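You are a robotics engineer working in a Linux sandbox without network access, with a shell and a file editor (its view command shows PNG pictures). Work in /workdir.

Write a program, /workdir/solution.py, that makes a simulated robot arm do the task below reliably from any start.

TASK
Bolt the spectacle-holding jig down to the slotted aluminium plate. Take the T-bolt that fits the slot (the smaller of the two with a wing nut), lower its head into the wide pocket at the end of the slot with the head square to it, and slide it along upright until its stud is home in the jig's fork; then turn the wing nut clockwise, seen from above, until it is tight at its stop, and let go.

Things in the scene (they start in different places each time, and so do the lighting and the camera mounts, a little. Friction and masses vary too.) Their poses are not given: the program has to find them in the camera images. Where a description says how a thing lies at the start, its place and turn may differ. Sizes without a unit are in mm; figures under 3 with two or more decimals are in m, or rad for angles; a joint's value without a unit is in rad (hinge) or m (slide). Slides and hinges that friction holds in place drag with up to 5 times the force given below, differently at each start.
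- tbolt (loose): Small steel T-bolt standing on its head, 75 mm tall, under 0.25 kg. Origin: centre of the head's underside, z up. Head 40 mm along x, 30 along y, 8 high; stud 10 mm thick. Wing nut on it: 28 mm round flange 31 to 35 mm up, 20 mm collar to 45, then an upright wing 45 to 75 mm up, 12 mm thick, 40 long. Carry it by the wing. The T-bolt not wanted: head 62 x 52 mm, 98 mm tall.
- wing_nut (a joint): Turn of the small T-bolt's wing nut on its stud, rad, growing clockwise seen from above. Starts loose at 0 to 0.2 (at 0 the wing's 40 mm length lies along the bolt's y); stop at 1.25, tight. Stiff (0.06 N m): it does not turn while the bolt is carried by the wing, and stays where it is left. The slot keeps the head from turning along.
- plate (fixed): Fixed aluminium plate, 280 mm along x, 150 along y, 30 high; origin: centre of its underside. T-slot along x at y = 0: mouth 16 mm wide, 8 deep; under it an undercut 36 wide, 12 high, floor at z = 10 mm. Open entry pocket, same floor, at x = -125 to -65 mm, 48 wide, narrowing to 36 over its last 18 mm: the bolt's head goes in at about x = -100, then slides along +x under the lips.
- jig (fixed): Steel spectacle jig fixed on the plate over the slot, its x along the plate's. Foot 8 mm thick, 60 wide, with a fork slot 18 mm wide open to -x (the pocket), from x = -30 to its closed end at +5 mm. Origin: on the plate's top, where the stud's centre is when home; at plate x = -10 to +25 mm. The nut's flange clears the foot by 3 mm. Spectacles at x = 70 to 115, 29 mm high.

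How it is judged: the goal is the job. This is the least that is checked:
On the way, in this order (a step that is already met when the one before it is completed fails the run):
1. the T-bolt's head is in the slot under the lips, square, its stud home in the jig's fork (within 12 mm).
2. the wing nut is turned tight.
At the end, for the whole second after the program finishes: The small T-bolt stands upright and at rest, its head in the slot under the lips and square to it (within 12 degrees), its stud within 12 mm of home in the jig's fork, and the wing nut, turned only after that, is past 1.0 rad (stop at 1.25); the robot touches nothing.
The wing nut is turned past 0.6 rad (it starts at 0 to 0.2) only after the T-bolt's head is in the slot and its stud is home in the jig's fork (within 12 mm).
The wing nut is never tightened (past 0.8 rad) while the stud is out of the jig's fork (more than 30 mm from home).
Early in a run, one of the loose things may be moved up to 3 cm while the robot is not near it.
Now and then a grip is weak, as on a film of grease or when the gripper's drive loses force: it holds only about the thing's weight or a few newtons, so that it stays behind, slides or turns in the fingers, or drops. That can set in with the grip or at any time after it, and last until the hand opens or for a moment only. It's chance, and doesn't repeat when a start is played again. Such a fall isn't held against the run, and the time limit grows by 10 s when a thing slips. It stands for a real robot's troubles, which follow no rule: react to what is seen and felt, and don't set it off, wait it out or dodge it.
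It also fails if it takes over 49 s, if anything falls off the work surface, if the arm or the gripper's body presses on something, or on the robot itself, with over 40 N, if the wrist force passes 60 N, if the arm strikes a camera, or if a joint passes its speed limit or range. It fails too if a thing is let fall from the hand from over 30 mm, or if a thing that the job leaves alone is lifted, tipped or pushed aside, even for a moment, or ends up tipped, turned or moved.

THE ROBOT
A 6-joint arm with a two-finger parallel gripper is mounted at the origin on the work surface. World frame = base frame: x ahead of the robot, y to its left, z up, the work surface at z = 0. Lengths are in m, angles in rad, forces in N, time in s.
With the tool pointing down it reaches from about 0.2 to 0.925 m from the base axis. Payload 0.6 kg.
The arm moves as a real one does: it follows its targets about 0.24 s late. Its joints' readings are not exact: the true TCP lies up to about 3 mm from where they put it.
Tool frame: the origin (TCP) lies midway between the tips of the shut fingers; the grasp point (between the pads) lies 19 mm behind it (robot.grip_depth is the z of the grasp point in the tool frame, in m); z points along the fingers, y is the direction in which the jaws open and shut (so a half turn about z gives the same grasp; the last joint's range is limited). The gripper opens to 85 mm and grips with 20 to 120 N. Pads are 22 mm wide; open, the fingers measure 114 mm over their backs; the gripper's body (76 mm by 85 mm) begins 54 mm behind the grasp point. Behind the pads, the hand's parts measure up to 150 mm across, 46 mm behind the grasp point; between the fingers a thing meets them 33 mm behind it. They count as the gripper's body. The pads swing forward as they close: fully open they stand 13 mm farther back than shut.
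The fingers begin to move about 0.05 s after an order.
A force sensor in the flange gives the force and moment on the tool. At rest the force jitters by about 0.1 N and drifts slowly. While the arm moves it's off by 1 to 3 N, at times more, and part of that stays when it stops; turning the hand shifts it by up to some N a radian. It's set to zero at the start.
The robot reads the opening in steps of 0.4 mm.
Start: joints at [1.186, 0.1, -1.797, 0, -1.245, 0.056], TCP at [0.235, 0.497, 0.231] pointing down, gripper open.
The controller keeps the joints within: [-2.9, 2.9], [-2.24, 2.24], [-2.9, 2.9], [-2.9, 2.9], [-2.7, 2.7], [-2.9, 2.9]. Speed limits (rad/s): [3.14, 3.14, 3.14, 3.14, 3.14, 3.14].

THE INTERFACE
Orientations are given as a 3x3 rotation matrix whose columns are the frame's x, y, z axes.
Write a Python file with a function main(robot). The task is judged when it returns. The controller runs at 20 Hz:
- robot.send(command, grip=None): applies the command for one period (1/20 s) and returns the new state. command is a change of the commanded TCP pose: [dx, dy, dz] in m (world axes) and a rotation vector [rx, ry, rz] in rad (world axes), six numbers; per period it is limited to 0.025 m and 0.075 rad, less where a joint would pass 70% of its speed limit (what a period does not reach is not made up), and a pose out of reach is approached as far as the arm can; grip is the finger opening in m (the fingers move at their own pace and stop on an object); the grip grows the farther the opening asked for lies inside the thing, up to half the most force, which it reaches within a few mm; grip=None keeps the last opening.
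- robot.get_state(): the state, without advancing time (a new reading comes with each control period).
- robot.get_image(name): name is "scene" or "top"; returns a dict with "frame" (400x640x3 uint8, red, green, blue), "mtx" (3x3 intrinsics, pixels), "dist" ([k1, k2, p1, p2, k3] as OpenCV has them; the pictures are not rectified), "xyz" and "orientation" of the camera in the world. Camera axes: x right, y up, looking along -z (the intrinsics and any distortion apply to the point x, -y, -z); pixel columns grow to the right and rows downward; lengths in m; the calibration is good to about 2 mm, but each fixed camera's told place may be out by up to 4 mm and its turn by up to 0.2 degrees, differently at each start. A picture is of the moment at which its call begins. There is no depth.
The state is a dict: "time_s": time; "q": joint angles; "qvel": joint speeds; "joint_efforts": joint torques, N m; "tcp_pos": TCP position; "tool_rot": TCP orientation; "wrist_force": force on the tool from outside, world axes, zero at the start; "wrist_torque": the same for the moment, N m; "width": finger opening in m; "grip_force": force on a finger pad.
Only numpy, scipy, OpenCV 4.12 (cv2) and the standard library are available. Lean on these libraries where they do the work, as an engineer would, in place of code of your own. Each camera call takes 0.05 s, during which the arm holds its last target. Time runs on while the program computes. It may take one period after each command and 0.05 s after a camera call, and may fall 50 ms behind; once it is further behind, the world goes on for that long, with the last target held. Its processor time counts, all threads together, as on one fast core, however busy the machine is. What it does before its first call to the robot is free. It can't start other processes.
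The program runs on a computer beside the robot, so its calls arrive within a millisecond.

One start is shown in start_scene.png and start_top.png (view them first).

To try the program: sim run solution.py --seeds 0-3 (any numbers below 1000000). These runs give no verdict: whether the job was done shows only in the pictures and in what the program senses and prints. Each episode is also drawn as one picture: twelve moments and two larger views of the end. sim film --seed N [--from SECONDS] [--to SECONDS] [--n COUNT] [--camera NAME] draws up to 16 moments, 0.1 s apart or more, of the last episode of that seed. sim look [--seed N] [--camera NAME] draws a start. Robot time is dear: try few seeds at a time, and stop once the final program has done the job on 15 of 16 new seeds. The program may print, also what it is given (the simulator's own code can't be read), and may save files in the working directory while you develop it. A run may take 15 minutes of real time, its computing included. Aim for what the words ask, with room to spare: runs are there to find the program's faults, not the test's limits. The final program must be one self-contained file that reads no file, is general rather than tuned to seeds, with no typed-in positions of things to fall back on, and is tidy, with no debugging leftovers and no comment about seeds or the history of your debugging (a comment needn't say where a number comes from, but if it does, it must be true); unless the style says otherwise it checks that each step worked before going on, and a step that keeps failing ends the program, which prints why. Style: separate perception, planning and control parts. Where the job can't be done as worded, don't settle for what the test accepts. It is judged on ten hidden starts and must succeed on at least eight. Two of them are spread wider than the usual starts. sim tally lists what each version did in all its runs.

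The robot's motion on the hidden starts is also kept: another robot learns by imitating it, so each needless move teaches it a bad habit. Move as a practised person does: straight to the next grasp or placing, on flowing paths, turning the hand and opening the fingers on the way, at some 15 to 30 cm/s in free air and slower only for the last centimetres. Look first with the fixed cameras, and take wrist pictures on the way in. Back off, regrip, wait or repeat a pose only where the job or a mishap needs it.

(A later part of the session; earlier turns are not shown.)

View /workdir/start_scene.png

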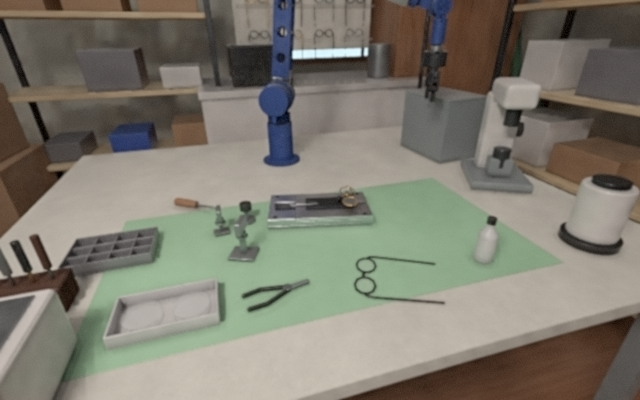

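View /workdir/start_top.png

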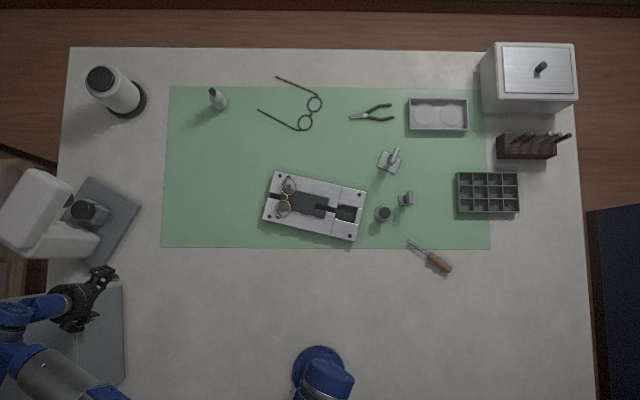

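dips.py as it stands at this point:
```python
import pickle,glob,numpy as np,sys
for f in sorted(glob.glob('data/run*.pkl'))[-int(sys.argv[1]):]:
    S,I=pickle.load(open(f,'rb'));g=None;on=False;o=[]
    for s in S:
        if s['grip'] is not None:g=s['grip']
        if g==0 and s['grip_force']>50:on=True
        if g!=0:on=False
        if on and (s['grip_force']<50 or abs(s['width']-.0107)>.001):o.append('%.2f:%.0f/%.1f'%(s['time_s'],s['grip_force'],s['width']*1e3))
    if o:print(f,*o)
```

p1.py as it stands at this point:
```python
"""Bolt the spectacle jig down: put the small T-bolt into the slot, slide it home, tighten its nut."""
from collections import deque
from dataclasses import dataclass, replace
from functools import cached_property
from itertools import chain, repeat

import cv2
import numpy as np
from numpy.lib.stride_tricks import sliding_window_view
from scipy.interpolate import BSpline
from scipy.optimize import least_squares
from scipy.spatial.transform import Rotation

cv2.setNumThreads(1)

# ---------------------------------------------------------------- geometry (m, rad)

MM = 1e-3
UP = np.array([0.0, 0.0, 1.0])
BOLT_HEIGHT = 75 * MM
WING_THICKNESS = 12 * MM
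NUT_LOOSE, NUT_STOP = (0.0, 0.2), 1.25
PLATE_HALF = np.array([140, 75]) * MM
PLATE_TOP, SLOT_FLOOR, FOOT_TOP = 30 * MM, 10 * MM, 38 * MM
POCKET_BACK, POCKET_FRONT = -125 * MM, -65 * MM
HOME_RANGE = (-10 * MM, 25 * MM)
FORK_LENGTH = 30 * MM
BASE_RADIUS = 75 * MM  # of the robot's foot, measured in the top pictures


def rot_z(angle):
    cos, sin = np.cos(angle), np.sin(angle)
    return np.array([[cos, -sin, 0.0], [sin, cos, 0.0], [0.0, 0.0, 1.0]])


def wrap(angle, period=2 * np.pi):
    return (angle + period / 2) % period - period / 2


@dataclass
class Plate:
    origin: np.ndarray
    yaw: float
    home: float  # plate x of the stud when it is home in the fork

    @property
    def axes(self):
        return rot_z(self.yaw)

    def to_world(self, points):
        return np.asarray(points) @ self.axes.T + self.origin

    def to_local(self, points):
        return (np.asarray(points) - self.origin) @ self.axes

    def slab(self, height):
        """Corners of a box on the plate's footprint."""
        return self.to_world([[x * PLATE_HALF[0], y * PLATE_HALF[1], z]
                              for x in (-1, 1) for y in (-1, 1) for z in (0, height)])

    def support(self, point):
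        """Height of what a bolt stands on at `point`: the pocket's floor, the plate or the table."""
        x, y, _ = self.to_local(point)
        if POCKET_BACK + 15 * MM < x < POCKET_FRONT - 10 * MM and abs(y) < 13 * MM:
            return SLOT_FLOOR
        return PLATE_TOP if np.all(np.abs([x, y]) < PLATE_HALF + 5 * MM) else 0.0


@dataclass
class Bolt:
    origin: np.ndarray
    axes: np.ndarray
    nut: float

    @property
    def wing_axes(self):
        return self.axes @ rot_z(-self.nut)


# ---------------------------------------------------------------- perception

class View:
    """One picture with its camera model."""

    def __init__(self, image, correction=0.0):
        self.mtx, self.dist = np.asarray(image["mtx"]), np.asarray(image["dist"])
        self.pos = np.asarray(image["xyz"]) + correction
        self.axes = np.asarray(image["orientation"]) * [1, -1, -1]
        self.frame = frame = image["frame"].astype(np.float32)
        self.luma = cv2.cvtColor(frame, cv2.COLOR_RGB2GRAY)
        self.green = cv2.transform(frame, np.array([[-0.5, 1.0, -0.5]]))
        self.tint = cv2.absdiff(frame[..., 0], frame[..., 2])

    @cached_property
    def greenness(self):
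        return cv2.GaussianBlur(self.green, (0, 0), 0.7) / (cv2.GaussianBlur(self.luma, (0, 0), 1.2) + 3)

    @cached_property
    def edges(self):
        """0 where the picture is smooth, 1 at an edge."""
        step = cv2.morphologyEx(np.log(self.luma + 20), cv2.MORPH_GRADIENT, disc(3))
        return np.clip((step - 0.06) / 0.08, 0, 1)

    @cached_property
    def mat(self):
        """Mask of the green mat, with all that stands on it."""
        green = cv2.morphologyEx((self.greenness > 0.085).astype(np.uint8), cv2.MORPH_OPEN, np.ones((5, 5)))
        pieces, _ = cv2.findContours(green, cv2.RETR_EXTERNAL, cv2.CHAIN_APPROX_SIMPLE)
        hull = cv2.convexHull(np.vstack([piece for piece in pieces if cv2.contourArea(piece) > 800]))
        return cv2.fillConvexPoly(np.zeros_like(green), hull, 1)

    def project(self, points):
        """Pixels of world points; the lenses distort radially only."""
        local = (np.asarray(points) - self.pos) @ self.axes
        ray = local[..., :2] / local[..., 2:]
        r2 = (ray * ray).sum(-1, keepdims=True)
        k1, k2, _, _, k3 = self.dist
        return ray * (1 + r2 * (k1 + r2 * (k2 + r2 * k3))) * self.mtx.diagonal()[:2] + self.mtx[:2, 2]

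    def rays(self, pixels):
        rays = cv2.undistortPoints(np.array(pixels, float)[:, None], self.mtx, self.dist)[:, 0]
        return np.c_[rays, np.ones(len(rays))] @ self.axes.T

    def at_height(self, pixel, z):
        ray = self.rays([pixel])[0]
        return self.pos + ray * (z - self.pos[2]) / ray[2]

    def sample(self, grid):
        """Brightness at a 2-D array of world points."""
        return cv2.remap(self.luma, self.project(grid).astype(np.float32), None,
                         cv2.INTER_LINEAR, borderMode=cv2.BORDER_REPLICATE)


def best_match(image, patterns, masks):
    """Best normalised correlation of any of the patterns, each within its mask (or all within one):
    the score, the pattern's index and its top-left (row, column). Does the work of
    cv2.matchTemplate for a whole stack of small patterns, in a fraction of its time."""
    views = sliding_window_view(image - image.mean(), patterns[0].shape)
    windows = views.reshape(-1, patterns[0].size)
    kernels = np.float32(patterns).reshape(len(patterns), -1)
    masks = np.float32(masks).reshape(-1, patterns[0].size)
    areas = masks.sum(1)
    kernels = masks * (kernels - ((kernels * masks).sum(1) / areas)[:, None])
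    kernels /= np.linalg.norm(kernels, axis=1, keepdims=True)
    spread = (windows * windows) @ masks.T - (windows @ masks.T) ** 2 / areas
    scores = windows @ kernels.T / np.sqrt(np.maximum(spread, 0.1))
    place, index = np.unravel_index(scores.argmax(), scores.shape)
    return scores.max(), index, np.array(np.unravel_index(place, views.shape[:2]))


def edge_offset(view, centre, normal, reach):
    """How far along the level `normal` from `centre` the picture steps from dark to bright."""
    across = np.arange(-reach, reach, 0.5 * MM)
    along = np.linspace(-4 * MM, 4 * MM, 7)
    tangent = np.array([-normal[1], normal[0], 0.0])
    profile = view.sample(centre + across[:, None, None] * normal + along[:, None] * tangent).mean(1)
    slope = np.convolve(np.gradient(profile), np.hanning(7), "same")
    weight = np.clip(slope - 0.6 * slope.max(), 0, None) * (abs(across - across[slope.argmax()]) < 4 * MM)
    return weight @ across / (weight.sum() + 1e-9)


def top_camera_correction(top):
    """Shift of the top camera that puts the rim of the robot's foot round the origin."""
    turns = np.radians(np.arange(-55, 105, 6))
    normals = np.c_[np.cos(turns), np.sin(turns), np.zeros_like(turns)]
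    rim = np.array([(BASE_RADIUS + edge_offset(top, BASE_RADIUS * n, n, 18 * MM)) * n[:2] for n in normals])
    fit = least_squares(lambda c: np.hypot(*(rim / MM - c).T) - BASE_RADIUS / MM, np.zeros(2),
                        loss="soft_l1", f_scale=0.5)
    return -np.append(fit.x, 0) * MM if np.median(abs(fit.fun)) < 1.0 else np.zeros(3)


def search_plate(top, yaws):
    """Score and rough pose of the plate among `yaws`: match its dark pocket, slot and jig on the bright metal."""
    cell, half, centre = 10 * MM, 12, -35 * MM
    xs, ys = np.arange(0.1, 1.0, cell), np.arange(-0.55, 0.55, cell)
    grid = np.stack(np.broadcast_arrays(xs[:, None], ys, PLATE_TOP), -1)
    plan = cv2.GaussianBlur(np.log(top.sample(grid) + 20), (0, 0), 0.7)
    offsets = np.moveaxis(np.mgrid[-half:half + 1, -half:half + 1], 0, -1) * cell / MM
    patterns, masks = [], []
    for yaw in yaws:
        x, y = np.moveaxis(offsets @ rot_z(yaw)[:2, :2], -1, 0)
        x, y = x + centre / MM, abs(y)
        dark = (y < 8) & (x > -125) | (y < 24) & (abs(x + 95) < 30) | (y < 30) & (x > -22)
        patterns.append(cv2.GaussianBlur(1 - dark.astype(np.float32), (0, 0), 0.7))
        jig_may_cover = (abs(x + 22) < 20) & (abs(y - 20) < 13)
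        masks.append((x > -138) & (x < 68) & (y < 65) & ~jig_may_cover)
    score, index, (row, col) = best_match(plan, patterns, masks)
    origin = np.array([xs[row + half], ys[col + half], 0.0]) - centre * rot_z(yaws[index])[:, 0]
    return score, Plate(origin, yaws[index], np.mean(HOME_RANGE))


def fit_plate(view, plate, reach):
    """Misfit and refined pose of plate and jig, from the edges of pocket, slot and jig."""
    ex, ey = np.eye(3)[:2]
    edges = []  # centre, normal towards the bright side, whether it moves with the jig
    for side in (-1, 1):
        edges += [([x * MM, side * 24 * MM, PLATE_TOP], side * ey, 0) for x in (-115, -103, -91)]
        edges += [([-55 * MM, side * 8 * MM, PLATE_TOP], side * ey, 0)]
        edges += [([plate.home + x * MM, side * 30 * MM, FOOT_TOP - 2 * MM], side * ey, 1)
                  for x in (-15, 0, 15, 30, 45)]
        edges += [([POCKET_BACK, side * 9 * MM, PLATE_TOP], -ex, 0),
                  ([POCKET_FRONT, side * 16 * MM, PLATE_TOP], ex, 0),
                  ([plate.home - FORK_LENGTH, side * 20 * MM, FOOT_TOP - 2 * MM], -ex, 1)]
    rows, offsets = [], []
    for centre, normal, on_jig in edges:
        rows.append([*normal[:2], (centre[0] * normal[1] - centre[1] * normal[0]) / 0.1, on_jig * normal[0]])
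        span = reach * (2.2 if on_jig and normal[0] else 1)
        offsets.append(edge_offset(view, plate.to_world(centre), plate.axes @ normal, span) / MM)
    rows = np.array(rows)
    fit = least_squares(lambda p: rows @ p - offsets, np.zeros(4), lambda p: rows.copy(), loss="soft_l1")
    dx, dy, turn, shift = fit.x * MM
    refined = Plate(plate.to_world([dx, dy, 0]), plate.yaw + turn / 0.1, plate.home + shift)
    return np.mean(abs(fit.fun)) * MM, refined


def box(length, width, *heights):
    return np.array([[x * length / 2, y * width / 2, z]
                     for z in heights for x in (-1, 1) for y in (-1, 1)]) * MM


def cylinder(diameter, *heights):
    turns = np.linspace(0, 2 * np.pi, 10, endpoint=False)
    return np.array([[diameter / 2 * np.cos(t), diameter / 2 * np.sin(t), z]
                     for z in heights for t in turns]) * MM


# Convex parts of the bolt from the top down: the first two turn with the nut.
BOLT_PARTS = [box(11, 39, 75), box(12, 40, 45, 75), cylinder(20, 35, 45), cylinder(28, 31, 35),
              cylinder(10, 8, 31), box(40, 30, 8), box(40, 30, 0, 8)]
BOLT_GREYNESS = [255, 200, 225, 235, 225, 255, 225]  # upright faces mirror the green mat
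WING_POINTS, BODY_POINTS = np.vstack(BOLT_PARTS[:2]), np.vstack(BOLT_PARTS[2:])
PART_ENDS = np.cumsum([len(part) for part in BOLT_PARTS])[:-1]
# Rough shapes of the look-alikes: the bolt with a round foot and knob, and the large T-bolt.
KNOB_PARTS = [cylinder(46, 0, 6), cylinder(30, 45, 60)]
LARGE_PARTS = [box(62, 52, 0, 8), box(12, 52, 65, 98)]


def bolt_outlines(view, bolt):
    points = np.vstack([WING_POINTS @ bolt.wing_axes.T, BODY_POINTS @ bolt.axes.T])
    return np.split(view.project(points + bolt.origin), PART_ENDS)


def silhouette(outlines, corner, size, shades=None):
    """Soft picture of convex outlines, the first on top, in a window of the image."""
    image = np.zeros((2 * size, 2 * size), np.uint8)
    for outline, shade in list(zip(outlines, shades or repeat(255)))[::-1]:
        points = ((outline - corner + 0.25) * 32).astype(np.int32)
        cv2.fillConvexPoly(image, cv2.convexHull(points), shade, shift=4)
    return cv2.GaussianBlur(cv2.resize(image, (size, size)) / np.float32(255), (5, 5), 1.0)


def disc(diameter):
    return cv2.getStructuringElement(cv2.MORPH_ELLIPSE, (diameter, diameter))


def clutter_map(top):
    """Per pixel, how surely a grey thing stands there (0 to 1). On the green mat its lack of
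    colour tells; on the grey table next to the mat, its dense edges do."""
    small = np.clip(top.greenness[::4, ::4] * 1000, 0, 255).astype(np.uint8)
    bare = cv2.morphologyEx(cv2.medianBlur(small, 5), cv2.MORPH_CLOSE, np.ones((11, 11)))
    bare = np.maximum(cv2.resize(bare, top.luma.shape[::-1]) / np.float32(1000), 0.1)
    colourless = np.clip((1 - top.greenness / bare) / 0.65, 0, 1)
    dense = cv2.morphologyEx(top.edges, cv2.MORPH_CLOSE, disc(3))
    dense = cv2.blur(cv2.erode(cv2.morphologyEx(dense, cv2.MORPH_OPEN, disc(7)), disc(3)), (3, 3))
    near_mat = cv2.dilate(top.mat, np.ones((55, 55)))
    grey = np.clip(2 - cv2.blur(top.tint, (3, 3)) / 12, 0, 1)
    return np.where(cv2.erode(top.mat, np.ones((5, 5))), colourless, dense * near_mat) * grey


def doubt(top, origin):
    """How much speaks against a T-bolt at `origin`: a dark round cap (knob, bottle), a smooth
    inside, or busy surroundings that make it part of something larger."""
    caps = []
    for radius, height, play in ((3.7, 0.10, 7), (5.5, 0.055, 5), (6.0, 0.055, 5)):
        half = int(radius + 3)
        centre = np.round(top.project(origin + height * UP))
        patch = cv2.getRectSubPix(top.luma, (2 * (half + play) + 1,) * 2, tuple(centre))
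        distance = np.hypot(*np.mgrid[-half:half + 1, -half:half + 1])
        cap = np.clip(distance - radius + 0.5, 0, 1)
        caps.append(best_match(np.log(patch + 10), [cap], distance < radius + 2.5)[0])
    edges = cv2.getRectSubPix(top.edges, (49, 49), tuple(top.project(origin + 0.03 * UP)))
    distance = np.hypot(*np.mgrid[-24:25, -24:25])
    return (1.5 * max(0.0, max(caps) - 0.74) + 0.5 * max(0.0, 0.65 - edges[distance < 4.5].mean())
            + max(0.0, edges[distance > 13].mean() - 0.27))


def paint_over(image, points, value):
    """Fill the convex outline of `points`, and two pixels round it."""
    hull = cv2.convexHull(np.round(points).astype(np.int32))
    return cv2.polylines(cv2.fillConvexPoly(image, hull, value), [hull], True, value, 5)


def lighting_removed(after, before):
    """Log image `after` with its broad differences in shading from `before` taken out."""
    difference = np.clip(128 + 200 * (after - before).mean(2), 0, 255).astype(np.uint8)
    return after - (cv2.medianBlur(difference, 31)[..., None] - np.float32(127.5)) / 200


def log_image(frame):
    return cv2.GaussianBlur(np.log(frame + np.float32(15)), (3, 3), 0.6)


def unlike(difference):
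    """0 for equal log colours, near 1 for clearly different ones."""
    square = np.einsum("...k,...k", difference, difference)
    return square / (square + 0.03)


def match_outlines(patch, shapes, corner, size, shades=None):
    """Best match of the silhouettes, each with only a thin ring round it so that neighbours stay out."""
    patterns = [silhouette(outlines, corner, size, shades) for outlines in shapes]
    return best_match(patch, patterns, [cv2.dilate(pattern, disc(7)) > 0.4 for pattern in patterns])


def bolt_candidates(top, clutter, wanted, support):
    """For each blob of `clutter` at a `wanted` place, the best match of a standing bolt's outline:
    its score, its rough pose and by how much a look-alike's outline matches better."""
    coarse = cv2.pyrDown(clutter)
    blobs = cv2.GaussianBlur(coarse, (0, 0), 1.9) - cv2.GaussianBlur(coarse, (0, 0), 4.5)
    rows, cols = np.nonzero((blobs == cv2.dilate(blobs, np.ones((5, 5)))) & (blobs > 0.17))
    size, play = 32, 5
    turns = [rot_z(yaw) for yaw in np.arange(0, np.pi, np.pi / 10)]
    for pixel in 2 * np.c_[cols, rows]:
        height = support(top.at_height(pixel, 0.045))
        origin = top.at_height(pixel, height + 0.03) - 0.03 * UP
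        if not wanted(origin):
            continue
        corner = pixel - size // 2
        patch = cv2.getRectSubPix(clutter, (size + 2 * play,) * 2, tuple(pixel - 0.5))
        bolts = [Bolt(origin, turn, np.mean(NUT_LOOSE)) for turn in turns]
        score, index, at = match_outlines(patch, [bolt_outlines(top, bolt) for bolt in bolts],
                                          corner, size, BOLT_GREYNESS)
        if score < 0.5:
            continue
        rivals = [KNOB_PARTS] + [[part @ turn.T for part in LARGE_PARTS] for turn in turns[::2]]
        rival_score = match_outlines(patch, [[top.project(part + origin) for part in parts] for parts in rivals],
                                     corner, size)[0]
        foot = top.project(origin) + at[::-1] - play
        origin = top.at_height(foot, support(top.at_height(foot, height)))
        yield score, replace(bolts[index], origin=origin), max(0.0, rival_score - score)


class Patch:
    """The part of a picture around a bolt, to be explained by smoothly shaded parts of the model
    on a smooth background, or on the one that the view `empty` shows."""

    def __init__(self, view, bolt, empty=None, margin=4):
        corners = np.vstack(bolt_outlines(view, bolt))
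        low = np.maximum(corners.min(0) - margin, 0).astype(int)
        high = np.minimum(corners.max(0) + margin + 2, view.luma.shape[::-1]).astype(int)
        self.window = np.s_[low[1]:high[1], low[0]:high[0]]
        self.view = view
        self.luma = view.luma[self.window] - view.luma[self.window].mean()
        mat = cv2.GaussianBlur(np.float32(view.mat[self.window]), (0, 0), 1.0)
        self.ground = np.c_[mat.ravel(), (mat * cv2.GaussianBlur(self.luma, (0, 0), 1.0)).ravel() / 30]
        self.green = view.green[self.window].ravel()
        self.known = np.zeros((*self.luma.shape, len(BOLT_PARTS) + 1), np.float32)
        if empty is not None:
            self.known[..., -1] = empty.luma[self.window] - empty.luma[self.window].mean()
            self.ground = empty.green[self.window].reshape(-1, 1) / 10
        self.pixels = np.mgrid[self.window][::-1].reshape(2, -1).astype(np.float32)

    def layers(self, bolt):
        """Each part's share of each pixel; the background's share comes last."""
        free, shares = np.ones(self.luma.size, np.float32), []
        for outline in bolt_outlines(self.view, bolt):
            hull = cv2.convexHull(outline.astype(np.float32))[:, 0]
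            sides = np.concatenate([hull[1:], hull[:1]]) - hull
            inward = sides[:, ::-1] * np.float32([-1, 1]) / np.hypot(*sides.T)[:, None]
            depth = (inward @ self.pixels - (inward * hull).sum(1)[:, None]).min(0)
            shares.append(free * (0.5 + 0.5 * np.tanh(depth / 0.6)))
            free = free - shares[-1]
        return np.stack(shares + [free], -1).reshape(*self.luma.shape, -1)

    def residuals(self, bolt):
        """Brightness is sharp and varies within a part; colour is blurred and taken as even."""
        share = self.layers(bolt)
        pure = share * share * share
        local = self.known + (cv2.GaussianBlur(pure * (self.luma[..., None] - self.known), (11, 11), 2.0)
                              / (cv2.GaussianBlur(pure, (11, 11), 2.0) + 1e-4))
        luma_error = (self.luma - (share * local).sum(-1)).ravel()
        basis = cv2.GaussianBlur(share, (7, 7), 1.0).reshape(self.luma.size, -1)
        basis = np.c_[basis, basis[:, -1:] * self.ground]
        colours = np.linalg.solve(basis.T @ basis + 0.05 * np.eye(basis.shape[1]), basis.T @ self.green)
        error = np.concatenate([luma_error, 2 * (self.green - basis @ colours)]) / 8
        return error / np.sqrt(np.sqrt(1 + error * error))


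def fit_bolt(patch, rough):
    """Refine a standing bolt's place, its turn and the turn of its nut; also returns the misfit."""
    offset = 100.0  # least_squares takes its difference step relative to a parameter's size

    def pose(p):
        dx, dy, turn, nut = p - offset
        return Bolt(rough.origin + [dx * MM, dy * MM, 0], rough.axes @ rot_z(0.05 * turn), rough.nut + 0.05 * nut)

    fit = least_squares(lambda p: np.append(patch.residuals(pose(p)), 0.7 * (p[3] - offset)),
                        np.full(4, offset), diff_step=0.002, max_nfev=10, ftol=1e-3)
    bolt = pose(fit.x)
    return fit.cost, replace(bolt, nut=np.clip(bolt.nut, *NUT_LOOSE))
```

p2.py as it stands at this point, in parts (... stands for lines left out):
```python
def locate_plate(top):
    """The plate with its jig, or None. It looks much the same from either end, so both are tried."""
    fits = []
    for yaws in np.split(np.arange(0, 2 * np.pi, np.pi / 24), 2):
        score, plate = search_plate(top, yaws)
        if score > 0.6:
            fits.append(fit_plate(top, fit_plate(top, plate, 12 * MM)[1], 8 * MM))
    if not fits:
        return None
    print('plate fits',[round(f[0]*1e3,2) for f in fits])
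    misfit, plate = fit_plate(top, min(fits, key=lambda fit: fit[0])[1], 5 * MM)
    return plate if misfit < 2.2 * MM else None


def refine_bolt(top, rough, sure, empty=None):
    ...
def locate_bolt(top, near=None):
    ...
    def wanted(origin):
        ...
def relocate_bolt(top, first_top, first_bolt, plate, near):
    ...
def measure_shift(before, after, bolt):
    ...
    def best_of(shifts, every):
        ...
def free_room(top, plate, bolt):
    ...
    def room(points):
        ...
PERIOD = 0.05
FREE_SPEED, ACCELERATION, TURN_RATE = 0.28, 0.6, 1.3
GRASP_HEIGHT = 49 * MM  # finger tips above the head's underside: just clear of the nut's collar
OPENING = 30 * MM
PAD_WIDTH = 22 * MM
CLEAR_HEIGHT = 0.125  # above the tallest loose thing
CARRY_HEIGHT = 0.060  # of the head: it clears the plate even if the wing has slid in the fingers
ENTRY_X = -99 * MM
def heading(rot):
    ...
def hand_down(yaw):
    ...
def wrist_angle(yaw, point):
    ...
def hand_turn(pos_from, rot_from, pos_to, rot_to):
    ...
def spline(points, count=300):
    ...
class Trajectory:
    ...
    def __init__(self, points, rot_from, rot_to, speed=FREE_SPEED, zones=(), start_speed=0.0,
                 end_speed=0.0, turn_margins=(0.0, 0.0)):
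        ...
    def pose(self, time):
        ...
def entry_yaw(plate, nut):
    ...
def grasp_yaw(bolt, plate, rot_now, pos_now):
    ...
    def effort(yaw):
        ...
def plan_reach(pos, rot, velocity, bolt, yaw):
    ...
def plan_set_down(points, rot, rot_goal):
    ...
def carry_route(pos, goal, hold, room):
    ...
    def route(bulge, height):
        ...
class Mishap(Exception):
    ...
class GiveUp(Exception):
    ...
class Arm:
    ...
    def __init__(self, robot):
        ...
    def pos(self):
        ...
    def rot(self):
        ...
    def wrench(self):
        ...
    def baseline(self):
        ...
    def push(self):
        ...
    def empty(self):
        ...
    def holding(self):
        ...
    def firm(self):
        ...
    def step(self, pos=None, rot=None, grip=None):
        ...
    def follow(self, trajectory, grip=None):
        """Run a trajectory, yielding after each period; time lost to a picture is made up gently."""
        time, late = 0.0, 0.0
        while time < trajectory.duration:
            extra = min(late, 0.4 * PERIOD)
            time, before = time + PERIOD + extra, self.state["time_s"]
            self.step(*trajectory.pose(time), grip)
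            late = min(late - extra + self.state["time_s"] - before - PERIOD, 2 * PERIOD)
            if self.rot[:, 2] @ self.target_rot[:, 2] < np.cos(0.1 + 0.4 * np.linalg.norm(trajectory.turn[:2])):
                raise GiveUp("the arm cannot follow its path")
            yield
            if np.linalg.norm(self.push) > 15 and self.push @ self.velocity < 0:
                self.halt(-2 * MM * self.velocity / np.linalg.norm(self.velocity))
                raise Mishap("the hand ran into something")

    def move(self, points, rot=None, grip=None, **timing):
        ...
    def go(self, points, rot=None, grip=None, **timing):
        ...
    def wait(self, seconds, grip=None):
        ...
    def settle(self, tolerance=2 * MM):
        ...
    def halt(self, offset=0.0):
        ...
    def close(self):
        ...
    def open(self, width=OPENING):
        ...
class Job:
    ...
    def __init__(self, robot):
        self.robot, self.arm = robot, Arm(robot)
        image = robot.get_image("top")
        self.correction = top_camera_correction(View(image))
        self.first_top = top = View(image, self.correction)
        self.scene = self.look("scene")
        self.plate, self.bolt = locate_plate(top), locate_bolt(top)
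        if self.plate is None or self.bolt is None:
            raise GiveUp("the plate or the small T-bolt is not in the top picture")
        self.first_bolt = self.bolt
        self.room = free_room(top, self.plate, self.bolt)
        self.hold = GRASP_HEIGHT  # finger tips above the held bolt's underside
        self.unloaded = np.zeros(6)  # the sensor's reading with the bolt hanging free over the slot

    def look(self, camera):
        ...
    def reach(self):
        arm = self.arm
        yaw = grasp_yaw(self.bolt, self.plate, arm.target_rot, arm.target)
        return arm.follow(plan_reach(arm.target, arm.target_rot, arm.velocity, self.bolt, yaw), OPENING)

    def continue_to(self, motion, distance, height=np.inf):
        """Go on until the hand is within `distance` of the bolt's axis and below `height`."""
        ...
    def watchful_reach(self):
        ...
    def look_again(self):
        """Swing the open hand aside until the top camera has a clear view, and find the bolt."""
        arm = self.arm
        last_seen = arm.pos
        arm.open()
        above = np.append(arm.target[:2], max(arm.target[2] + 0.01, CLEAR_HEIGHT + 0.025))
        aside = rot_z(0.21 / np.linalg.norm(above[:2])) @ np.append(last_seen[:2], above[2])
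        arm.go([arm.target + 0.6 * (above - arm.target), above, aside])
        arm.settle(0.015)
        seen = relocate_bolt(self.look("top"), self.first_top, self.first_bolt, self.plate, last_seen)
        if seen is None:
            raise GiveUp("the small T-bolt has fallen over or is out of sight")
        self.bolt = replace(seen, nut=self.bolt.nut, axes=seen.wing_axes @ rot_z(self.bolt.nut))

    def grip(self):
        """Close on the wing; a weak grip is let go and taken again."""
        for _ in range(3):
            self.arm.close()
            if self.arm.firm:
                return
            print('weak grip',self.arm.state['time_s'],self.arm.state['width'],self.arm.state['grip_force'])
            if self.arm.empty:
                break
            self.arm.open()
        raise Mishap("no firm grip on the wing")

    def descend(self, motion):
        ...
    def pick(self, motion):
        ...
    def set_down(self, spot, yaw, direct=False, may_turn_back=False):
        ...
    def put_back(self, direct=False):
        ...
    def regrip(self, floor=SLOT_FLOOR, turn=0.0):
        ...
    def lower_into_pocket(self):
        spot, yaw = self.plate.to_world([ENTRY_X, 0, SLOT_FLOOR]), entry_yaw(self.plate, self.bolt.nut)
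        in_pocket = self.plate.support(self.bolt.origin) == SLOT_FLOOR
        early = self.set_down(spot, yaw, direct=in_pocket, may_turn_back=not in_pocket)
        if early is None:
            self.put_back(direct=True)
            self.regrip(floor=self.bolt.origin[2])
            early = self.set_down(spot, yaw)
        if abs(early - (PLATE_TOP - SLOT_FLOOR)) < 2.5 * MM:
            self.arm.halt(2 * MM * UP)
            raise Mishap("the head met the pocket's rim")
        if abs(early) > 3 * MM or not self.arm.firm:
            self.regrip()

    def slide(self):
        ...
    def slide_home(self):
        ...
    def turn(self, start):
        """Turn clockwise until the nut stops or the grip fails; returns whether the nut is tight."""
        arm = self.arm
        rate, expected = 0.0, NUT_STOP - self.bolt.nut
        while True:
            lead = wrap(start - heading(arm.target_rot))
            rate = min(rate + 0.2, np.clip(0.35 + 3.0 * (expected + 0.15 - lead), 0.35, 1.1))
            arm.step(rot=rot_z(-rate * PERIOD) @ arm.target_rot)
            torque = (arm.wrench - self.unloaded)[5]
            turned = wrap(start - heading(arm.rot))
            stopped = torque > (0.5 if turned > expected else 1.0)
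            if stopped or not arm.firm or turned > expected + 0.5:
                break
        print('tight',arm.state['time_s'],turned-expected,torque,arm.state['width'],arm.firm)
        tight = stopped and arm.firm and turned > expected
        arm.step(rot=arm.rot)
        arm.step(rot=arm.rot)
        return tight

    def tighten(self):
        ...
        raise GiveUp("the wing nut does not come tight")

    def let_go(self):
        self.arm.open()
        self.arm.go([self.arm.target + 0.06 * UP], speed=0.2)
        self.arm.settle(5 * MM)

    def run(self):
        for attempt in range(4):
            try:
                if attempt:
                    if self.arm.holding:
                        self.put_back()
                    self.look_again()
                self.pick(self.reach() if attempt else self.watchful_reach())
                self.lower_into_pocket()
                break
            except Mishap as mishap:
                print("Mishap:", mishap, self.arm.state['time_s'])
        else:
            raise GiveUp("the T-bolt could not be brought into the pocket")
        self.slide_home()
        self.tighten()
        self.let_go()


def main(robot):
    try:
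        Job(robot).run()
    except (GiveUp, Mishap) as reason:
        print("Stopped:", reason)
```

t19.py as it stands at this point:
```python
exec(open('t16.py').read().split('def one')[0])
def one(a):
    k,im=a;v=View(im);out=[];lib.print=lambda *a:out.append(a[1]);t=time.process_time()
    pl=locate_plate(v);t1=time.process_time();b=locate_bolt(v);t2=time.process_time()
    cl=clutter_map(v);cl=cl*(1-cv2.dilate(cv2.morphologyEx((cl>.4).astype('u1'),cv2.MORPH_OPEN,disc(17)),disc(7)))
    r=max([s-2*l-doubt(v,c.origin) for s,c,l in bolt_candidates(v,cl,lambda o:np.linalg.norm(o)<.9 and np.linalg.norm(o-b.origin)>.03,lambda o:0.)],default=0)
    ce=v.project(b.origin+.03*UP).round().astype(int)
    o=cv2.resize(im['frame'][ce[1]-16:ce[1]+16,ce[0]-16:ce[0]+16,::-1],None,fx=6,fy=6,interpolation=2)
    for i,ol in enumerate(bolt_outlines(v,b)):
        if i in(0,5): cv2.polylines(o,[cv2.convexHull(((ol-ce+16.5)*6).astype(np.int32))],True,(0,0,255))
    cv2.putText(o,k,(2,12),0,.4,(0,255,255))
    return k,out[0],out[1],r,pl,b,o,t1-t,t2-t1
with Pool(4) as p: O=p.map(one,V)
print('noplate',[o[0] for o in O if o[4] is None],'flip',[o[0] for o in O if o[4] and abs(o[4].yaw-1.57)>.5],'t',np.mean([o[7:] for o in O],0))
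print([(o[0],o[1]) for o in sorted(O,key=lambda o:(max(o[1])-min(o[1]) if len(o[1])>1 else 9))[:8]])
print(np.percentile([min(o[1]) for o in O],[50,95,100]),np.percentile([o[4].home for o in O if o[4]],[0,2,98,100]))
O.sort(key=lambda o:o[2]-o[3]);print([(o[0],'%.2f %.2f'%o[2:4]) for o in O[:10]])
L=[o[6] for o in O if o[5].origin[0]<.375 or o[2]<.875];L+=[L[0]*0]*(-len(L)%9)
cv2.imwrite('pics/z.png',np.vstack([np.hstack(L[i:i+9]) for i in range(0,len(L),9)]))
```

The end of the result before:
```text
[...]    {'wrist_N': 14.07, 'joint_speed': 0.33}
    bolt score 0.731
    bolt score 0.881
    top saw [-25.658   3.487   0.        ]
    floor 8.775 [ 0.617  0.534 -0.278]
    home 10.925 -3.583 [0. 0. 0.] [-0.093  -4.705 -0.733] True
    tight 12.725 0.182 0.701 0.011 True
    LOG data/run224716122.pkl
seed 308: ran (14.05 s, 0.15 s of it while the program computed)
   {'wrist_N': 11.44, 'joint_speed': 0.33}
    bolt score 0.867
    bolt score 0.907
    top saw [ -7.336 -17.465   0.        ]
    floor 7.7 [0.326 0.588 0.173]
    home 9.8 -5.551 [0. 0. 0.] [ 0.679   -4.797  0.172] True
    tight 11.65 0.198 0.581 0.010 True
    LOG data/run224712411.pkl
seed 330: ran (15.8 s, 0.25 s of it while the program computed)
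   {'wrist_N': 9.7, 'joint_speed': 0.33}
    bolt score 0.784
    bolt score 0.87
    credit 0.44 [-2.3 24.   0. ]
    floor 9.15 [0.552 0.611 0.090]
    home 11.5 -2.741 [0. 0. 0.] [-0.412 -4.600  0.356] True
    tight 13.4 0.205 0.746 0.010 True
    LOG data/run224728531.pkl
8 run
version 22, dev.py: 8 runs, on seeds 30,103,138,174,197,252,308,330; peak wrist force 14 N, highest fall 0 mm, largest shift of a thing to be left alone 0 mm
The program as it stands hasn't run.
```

```bash
cd /workdir; cat > t20.py <<'E'
from lib import *
import pickle,sys
S,I=pickle.load(open(sys.argv[1],'rb'));v=View(I[0][2]);v=View(I[0][2],top_camera_correction(v));L=[]
for yaws in np.split(np.arange(0, 2 * np.pi, np.pi / 24), 2):
    sc,pl=search_plate(v,yaws);print(sc,pl)
    for r in (0,.012,.008,.005):
        if r: e,pl=fit_plate(v,pl,r);print(e,pl)
        g=np.stack(np.broadcast_arrays(np.arange(-.16,.16,.0007)[None],np.arange(-.09,.09,.0007)[:,None],.03),-1)
        im=cv2.cvtColor(np.clip(v.sample(pl.to_world(g))*1.2,0,255).astype('uint8'),8);f=lambda x,y:(int((x+.16)/.0007),int((y+.09)/.0007))
        for a,c in [((-.14,-.075),(.14,.075)),((-.125,-.024),(-.065,.024)),((pl.home-.03,-.03),(pl.home+.06,.03))]: cv2.rectangle(im,f(*a),f(*c),(0,0,255))
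        L.append(im)
cv2.imwrite('pics/z.png',np.vstack([np.hstack(L[:4]),np.hstack(L[4:])]))
E
python3 t20.py data/run224631846.pkl
```

View /workdir/pics/z.png

```text
0.8273327 Plate(origin=array([ 0.41905867, -0.2361926 ,  0.        ]), yaw=np.float64(1.308996938995747), home=np.float64(0.007500000000000001))
0.006134893860416685 Plate(origin=array([ 0.41260496, -0.24355254,  0.        ]), yaw=np.float64(1.3540807967320514), home=np.float64(0.022284671608477434))
0.003917748490652743 Plate(origin=array([ 0.41125472, -0.24581722,  0.        ]), yaw=np.float64(1.3942557560997995), home=np.float64(0.028882906223085866))
0.0024092083923636684 Plate(origin=array([ 0.41101077, -0.24641419,  0.        ]), yaw=np.float64(1.3970125135403697), home=np.float64(0.03606109980664784))
0.8451846 Plate(origin=array([ 0.39543158, -0.32470057,  0.        ]), yaw=np.float64(4.581489286485114), home=np.float64(0.007500000000000001))
0.005047162957231905 Plate(origin=array([ 0.39181179, -0.31391915,  0.        ]), yaw=np.float64(4.487766340622403), home=np.float64(0.021286202800308778))
0.0027771843811158965 Plate(origin=array([ 0.39120732, -0.31243837,  0.        ]), yaw=np.float64(4.482182346885462), home=np.float64(0.03332735589009217))
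0.0023285850357214295 Plate(origin=array([ 0.39248547, -0.31274979,  0.        ]), yaw=np.float64(4.484399303675319), home=np.float64(0.0332983115410473))
```

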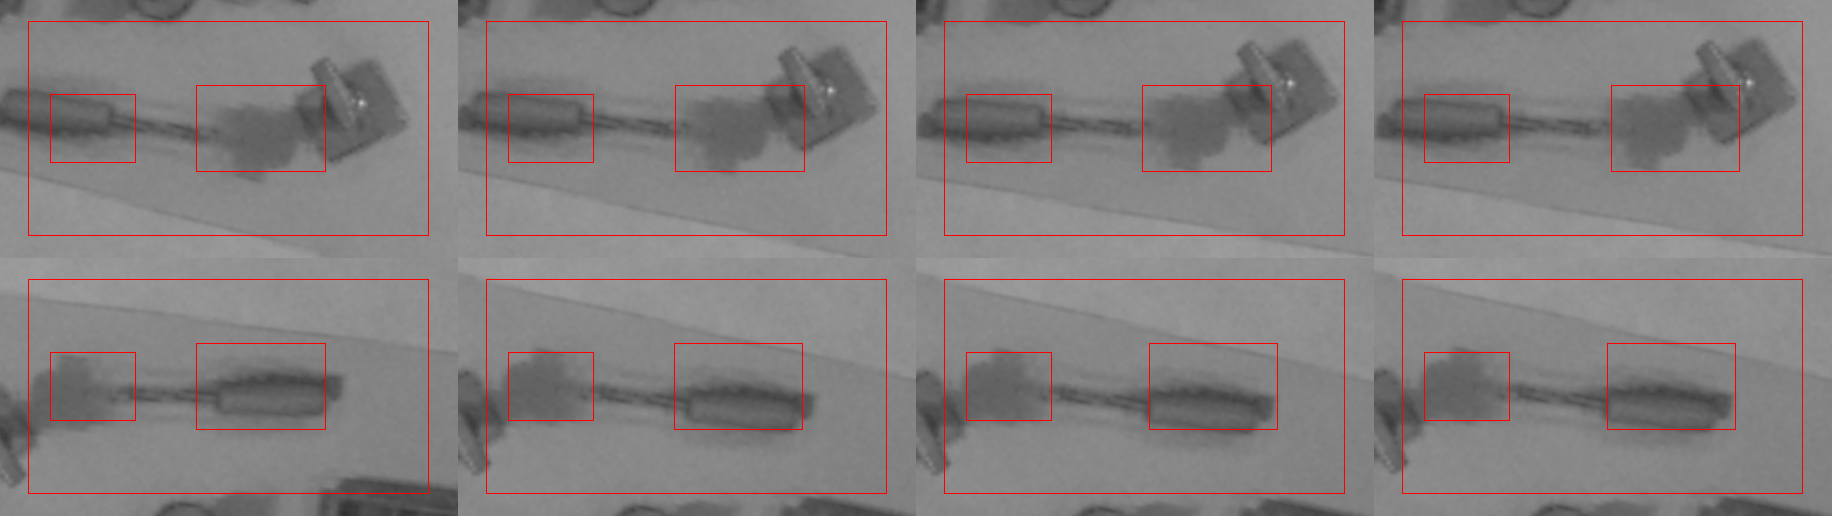

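```bash
cd /workdir; python3 - <<'E'
def rep(a,b):
    global s
    assert a in s,a
    s=s.replace(a,b)
s=open('p1.py').read()
rep('''    def sample(self, grid):
        """Brightness at a 2-D array of world points."""
        return cv2.remap(self.luma,''','''    def sample(self, channel, grid):
        """Values of one of the picture's channels at a 2-D array of world points."""
        return cv2.remap(channel,''')
rep("    profile = view.sample(centre + across[:, None, None] * normal + along[:, None] * tangent).mean(1)","    grid = centre + across[:, None, None] * normal + along[:, None] * tangent\n    profile = view.sample(view.luma, grid).mean(1)")
rep("    plan = cv2.GaussianBlur(np.log(top.sample(grid) + 20), (0, 0), 0.7)","    metal = np.log(top.luma + 20) - 3 * np.clip(top.greenness, 0, 0.17)\n    plan = cv2.GaussianBlur(top.sample(metal, grid), (0, 0), 0.7)")
rep('''"""Score and rough pose of the plate among `yaws`: match its dark pocket, slot and jig on the bright metal."""''','''"""Score and rough pose of the plate among `yaws`, from the pattern (in mm) of its dark pocket,
    slot and jig on bright, colourless metal."""''')
rep("def wrap(angle, period=2 * np.pi):\n    return (angle + period / 2) % period - period / 2","def wrap(angle):\n    return (angle + np.pi) % (2 * np.pi) - np.pi")
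rep('''    rows, offsets = [], []
''','''    rows, offsets, lever = [], [], 0.1  # unknowns in mm: x, y, turn times lever, the jig's shift
''')
rep("normal[0]) / 0.1,","normal[0]) / lever,");rep("turn / 0.1","turn / lever")
open('p1.py','w').write(s)
s=open('p2.py').read()
rep("np.cos(0.1 + 0.4 * np.linalg.norm(trajectory.turn[:2]))","np.cos(0.1)")
rep('''            raise GiveUp("the plate or the small T-bolt is not in the top picture")''','''            raise GiveUp(f"the {'plate' if self.plate is None else 'small T-bolt'} is not in the top picture")''')
rep('''            if stopped or not arm.firm or turned > expected + 0.5:''','''            if stopped or not arm.firm or lead > expected + 0.6:''')
rep('''        self.arm.open()
        self.arm.go([self.arm.target + 0.06 * UP], speed=0.2)
        self.arm.settle(5 * MM)''','''        arm = self.arm
        arm.open()
        if arm.holding:
            raise GiveUp("the fingers do not open")
        arm.go([arm.target + 0.06 * UP], speed=0.2)
        arm.settle(5 * MM)''')
rep('''    def run(self):
        for attempt''','''    def fetch(self):
        """Bring the bolt into the pocket, finding it anew after each mishap."""
        for attempt''')
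rep('''                break
            except Mishap''','''                return
            except Mishap''')
rep('''        else:
            raise GiveUp("the T-bolt could not be brought into the pocket")
''','''        raise GiveUp("the T-bolt could not be brought into the pocket")

    def run(self):
        self.fetch()
''')
rep('''        Job(robot).run()
''','''        Job(robot).run()
        print("Done: the stud is home and the wing nut is tight.")
''')
rep('''        if abs(early - (PLATE_TOP''','''        # Touching at just the rim's height may be the rim; any other error is a bolt slid in the fingers.
        if abs(early - (PLATE_TOP''')
open('p2.py','w').write(s)
s=open('t19.py').read()
s=s.replace("def one(a):","import re\nfor f in sorted(glob.glob('data/run*.pkl'))[-45:]: V.append((f[-8:-4],pickle.load(open(f,'rb'))[1][0][2]))\ndef one(a):")
s+="\nprint('plate score',sorted(round(float(max(search_plate(View(im),y)[0] for y in np.split(np.arange(0, 2 * np.pi, np.pi / 24), 2))),2) for k,im in V[::2])[:6]); print(np.array([o[4].origin for o in O]).min(0))"
open('t19.py','w').write(s)
E
cat p1.py p2.py > lib.py; OMP_NUM_THREADS=1 python3 t19.py | sed 's/np.float64//g'; python3 dips.py 60; python3 - <<'E'
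import pickle,numpy as np
for f in ('data/run224712411.pkl','data/run224728531.pkl'):
    S,I=pickle.load(open(f,'rb'));t=np.array([s['time_s'] for s in S]);p=np.array([s['tcp_pos'] for s in S])
    v=np.linalg.norm(np.diff(p,axis=0),axis=1)/np.diff(t)
    print(' '.join('%.1f:%d(%d)'%(a,b*100,z*1000) for a,b,z in list(zip(t[1:],v,p[1:,2]))[::3]),'\n')
E
```

```text
noplate [] flip [] t [0.12284944 0.14961383]
[('308', [(2.77), (3.41)]), ('115', [(1.0), (2.02)]), ('302', [(0.8), (1.86)]), ('3723', [(0.45), (1.63)]), ('172', [(0.77), (1.96)]), ('219', [(0.45), (1.75)]), ('180', [(0.63), (1.95)]), ('231', [(1.28), (2.64)])]
[0.63 1.1  2.77] [-0.01154148 -0.00931936  0.02343277  0.02546127]
[('242', '0.87 0.75'), ('6122', '0.73 0.60'), ('252', '0.73 0.59'), ('329', '0.91 0.76'), ('197', '0.71 0.56'), ('284', '0.88 0.72'), ('9355', '0.92 0.74'), ('s30', '0.83 0.66'), ('9019', '0.83 0.66'), ('1267', '0.83 0.66')]
plate score [0.8, 0.8, 0.81, 0.83, 0.84, 0.84]
[ 0.40519821 -0.32762631  0.        ]
data/run221921901.pkl 6.69:61/9.6 6.74:62/9.6 6.79:61/9.6 6.84:60/9.6 6.89:59/9.6 6.94:59/9.6 6.99:59/9.6 7.04:59/9.6 7.09:59/9.6 7.14:59/9.6 7.19:59/9.6
data/run222035152.pkl 6.67:61/9.6 6.72:61/9.6 6.78:61/9.6 6.83:61/9.6 6.88:61/9.6 6.92:61/9.6 6.97:61/9.6 7.03:61/9.6 7.08:61/9.6 7.12:61/9.6 7.17:61/9.6 7.22:61/9.6 7.28:61/9.6 7.33:61/9.6 7.38:61/9.6 7.42:61/9.6 7.47:61/9.6 7.53:61/9.6 7.58:61/9.6 7.62:61/9.6 7.67:61/9.6 7.72:61/9.6 7.78:61/9.6 7.83:61/9.6 7.88:61/9.6 7.92:61/9.6 7.97:61/9.6 8.03:61/9.6 8.07:61/9.6 8.12:61/9.6 8.18:61/9.6 8.22:61/9.6 8.28:61/9.6 8.32:61/9.6 8.38:61/9.6 8.43:61/9.6 8.47:61/9.6 8.53:61/9.6 8.57:63/9.6 8.62:63/9.6 8.68:63/9.6 8.72:63/9.6 8.78:62/9.6 8.82:61/9.6 8.88:61/9.6 8.93:61/9.6 8.97:61/9.6 9.03:61/9.6 9.07:61/9.6 9.12:61/9.6
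data/run222374279.pkl 6.57:61/9.6 6.62:62/9.6 6.67:60/9.6 6.72:59/9.6 6.77:59/9.6 6.82:59/9.6 6.87:59/9.6 6.92:59/9.6 6.97:59/9.6 7.02:59/9.6 7.07:59/9.6 7.12:59/9.6 7.17:59/9.6 7.22:59/9.6 7.27:59/9.6 7.32:59/9.6 7.37:59/9.6 7.42:59/9.6 7.47:59/9.6 7.52:59/9.6 7.57:59/9.6 7.62:59/9.6 7.67:59/9.6 7.72:59/9.6 7.77:59/9.6 7.82:59/9.6 7.87:59/9.6 7.92:59/9.6 7.97:59/9.6 8.02:59/9.6 8.07:59/9.6 8.12:59/9.6 8.17:59/9.6 8.22:59/9.6 8.27:59/9.6 8.32:59/9.6 8.37:59/9.6 8.42:59/9.6 8.47:59/9.6 8.52:59/9.6 8.57:59/9.6 8.62:59/9.6 8.67:59/9.6 8.72:59/9.6 8.77:59/9.6 8.82:59/9.6 8.87:59/9.6 8.92:59/9.6 8.97:59/9.6 9.02:59/9.6 9.07:59/9.6 9.12:59/9.6 9.17:59/9.6 9.22:59/9.6 9.27:59/9.6 9.32:59/9.6 9.37:61/9.6 9.42:62/9.6
0.3:0(230) 0.5:4(229) 0.7:16(227) 0.8:24(224) 0.9:26(219) 1.1:27(214) 1.2:27(209) 1.4:27(203) 1.6:27(198) 1.7:27(193) 1.9:27(188) 2.0:27(182) 2.1:27(177) 2.3:27(172) 2.5:27(167) 2.6:27(162) 2.8:22(155) 3.0:30(151) 3.1:28(145) 3.2:21(138) 3.4:15(122) 3.5:10(105) 3.7:9(90) 3.9:9(76) 4.0:8(63) 4.2:4(54) 4.3:1(51) 4.5:0(50) 4.6:0(50) 4.8:0(50) 4.9:6(55) 5.0:13(73) 5.2:11(92) 5.3:14(104) 5.5:21(109) 5.7:23(111) 5.8:24(111) 6.0:24(111) 6.1:24(111) 6.2:24(111) 6.4:23(111) 6.5:18(110) 6.7:10(105) 6.8:6(96) 7.0:5(87) 7.2:4(80) 7.3:4(73) 7.5:3(67) 7.6:2(63) 7.8:0(60) 7.9:0(60) 8.1:3(61) 8.2:6(62) 8.3:6(62) 8.5:6(62) 8.7:6(62) 8.8:6(62) 8.9:6(62) 9.1:6(62) 9.2:6(62) 9.4:3(62) 9.6:2(62) 9.7:2(62) 9.8:0(62) 10.0:0(62) 10.2:0(62) 10.3:0(61) 10.4:0(61) 10.6:0(61) 10.8:0(62) 10.9:0(62) 11.1:0(62) 11.2:0(62) 11.3:0(62) 11.5:0(62) 11.7:0(62) 11.8:0(62) 11.9:0(63) 12.1:1(63) 12.2:6(70) 12.4:13(88) 12.6:11(107) 12.7:4(118) 

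0.5:0(230) 0.6:5(229) 0.8:16(228) 0.9:24(225) 1.1:26(221) 1.2:27(217) 1.4:27(212) 1.5:27(208) 1.6:26(203) 1.8:24(199) 1.9:23(196) 2.1:22(192) 2.2:22(189) 2.4:22(185) 2.5:22(181) 2.7:22(178) 2.9:23(174) 3.0:24(170) 3.1:26(167) 3.3:27(162) 3.5:27(158) 3.6:22(153) 3.8:30(149) 4.0:27(144) 4.2:11(132) 4.3:10(120) 4.5:11(103) 4.6:9(88) 4.8:9(74) 4.9:8(61) 5.0:3(53) 5.2:0(51) 5.3:0(50) 5.5:0(50) 5.7:1(51) 5.8:9(60) 6.0:18(84) 6.1:21(116) 6.2:18(145) 6.4:18(165) 6.5:21(174) 6.7:22(177) 6.8:21(178) 7.0:21(178) 7.2:21(178) 7.3:21(178) 7.5:23(178) 7.6:24(178) 7.8:22(173) 7.9:17(159) 8.1:19(133) 8.2:14(108) 8.3:7(93) 8.5:5(85) 8.7:4(77) 8.8:4(70) 8.9:3(65) 9.1:2(61) 9.2:0(60) 9.4:1(60) 9.6:4(61) 9.7:6(62) 9.8:6(62) 10.0:6(62) 10.2:6(62) 10.3:6(62) 10.4:6(62) 10.6:6(62) 10.8:7(62) 10.9:7(62) 11.1:6(62) 11.2:3(62) 11.3:2(62) 11.5:0(62) 11.7:0(62) 11.8:0(62) 11.9:0(62) 12.1:0(62) 12.2:0(62) 12.4:0(62) 12.6:0(62) 12.7:0(62) 12.8:0(62) 13.0:0(63) 13.2:0(63) 13.3:0(63) 13.4:0(63) 13.6:1(63) 13.8:0(62) 13.9:2(64) 14.1:9(74) 14.2:14(95) 14.3:9(112)
```

```bash
cd /workdir; cat > t21.py <<'E'
exec(open('t16.py').read().split('def one')[0])
def one(a):
    k,im=a;rng=np.random.default_rng(len(k)+hash(k)%1000);R=[];out=[];lib.print=lambda *a:out.append(min(a[1]))
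    for i in range(4):
        c=np.r_[rng.uniform(-.005,.005,2),0];Rz=rot_z(rng.uniform(-.06,.06))
        v=View(dict(im,xyz=Rz@im['xyz']+c,orientation=Rz@im['orientation']));pl=locate_plate(v)
        R.append(np.r_[((pl.to_world([[-.1,0,0],[pl.home,0,0]])-c)@Rz)[:,:2].ravel()]*1e3 if pl else np.full(4,999.))
    return k,np.ptp(R,axis=0).round(1),max(out)
with Pool(4) as p: O=p.map(one,V)
for o in sorted(O,key=lambda o:-o[1].max())[:8]:print(o)
print(sorted(round(float(o[2]),2) for o in O)[-6:])
E
OMP_NUM_THREADS=1 python3 t21.py; python3 - <<'E'
s=open('/workdir/t20.py').read()
s=s.replace("S,I=pickle.load(open(sys.argv[1],'rb'));v=View(I[0][2]);v=View(I[0][2],top_camera_correction(v));","exec(open('t16.py').read().split('def one')[0]);v=View(dict(V)[sys.argv[1]]);").replace("v.sample(pl","v.sample(v.luma,pl")
open('/workdir/t20b.py','w').write(s)
E
python3 t20b.py 308
```

View /workdir/pics/z.png

```text
('308', array([340.2, 766.6, 320.7, 553.1]), np.float64(2.65))
('160', array([0.1, 0. , 0. , 1.3]), np.float64(1.11))
('118', array([0. , 0. , 0.6, 0.1]), np.float64(1.01))
('100', array([0. , 0. , 0.2, 0.1]), np.float64(0.78))
('113', array([0.1, 0. , 0.2, 0. ]), np.float64(0.83))
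('147', array([0. , 0. , 0. , 0.1]), np.float64(0.51))
('151', array([0. , 0. , 0. , 0.1]), np.float64(0.71))
('173', array([0. , 0. , 0. , 0.1]), np.float64(0.64))
[1.31, 1.42, 1.43, 1.43, 1.48, 2.65]
0.78214437 Plate(origin=array([ 0.83543158, -0.32529943,  0.        ]), yaw=np.float64(1.7016960206944711), home=np.float64(0.007500000000000001))
0.003426235216387807 Plate(origin=array([ 0.83579758, -0.32250185,  0.        ]), yaw=np.float64(1.6417369359853853), home=np.float64(0.012902491170664434))
0.002765103209604077 Plate(origin=array([ 0.83677535, -0.32704629,  0.        ]), yaw=np.float64(1.6394146211913567), home=np.float64(0.01019651825906593))
0.0015395108298733374 Plate(origin=array([ 0.83671393, -0.32762631,  0.        ]), yaw=np.float64(1.6420532506855612), home=np.float64(0.01844656369827928))
0.7758393 Plate(origin=array([0.52 , 0.245, 0.   ]), yaw=np.float64(4.71238898038469), home=np.float64(0.007500000000000001))
0.0033468151248115634 Plate(origin=array([0.51807493, 0.24459234, 0.        ]), yaw=np.float64(4.625180672803502), home=np.float64(0.020828055178425828))
0.0034058772402322857 Plate(origin=array([0.51820268, 0.24122767, 0.        ]), yaw=np.float64(4.616872936134143), home=np.float64(0.01744292091877014))
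0.0019883172016703513 Plate(origin=array([0.51812138, 0.24108463, 0.        ]), yaw=np.float64(4.609914743571261), home=np.float64(0.017194631081284745))
```

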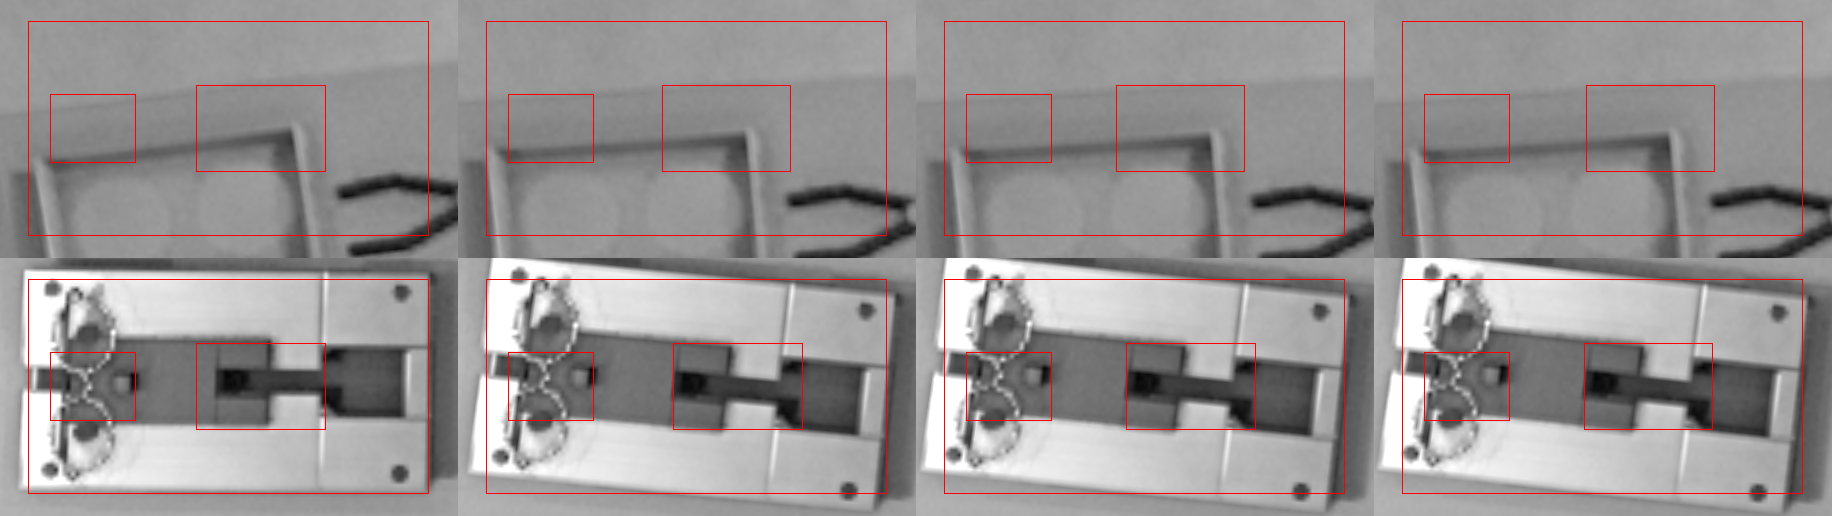

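```bash
cd /workdir; python3 - <<'E'
def rep(a,b):
    global s
    assert a in s,a
    s=s.replace(a,b)
s=open('p1.py').read()
rep("def best_match(image, patterns, masks):","def best_match(image, patterns, masks, penalty=0.0):")
rep('''    the score, the pattern's index and its top-left (row, column). Does the work of
    cv2.matchTemplate for a whole stack of small patterns, in a fraction of its time."""''','''    the score less the place's `penalty`, the pattern's index and its top-left (row, column). Does
    the work of cv2.matchTemplate for a whole stack of small patterns, in a fraction of its time."""''')
rep("np.sqrt(np.maximum(spread, 0.1))","np.sqrt(np.maximum(spread, 0.1)) - np.reshape(penalty, (-1, 1))")
rep("    metal = np.log(top.luma + 20) - 3 * np.clip(top.greenness, 0, 0.17)\n    plan = cv2.GaussianBlur(top.sample(metal, grid), (0, 0), 0.7)","""    plan = cv2.GaussianBlur(np.log(top.sample(top.luma, grid) + 20), (0, 0), 0.7)
    green_share = cv2.blur(np.float32(top.sample(top.greenness, grid) > 0.1), (11, 11))[half:-half, half:-half]""")
rep("best_match(plan, patterns, masks)","best_match(plan, patterns, masks, penalty=green_share)")
rep("slot and jig on bright, colourless metal.","slot and jig on bright metal, away from the mat's green.")
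open('p1.py','w').write(s)
s=open('p2.py').read()
rep("misfit < 2.2 * MM","misfit < 2.0 * MM");rep("if score > 0.6:","if score > 0.55:")
open('p2.py','w').write(s)
E
cat p1.py p2.py > lib.py; OMP_NUM_THREADS=1 python3 t21.py;  OMP_NUM_THREADS=1 python3 t19.py | sed 's/np.float64//g'
```

```text
('160', array([0.1, 0. , 0. , 1.2]), np.float64(1.05))
('118', array([0. , 0. , 0.6, 0.1]), np.float64(1.0))
('100', array([0. , 0. , 0.2, 0.1]), np.float64(0.78))
('113', array([0.1, 0. , 0.2, 0. ]), np.float64(0.84))
('135', array([0. , 0.1, 0. , 0. ]), np.float64(0.44))
('177', array([0. , 0. , 0. , 0.1]), np.float64(0.57))
('183', array([0. , 0. , 0. , 0.1]), np.float64(0.75))
('193', array([0. , 0. , 0. , 0.1]), np.float64(0.52))
[1.29, 1.31, 1.42, 1.44, 1.47, 1.48]
noplate [] flip [] t [0.10822498 0.13849383]
[('239', [(0.8), (1.57)]), ('190', [(1.31), (2.4)]), ('189', [(1.41), (2.64)]), ('120', [(0.72), (2.03)]), ('180', [(0.62), (1.95)]), ('210', [(0.77), (2.11)]), ('231', [(1.3), (2.64)]), ('310', [(0.74), (2.08)])]
[0.63 1.1  1.48] [-0.01154148 -0.00931936  0.02343648  0.02544483]
[('242', '0.87 0.75'), ('6122', '0.73 0.60'), ('252', '0.73 0.59'), ('329', '0.91 0.76'), ('197', '0.71 0.56'), ('284', '0.88 0.72'), ('9355', '0.92 0.74'), ('s30', '0.83 0.66'), ('9019', '0.83 0.66'), ('1267', '0.83 0.66')]
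plate score [0.82, 0.84, 0.85, 0.86, 0.86, 0.87]
[ 0.40519821 -0.02883428  0.        ]
```

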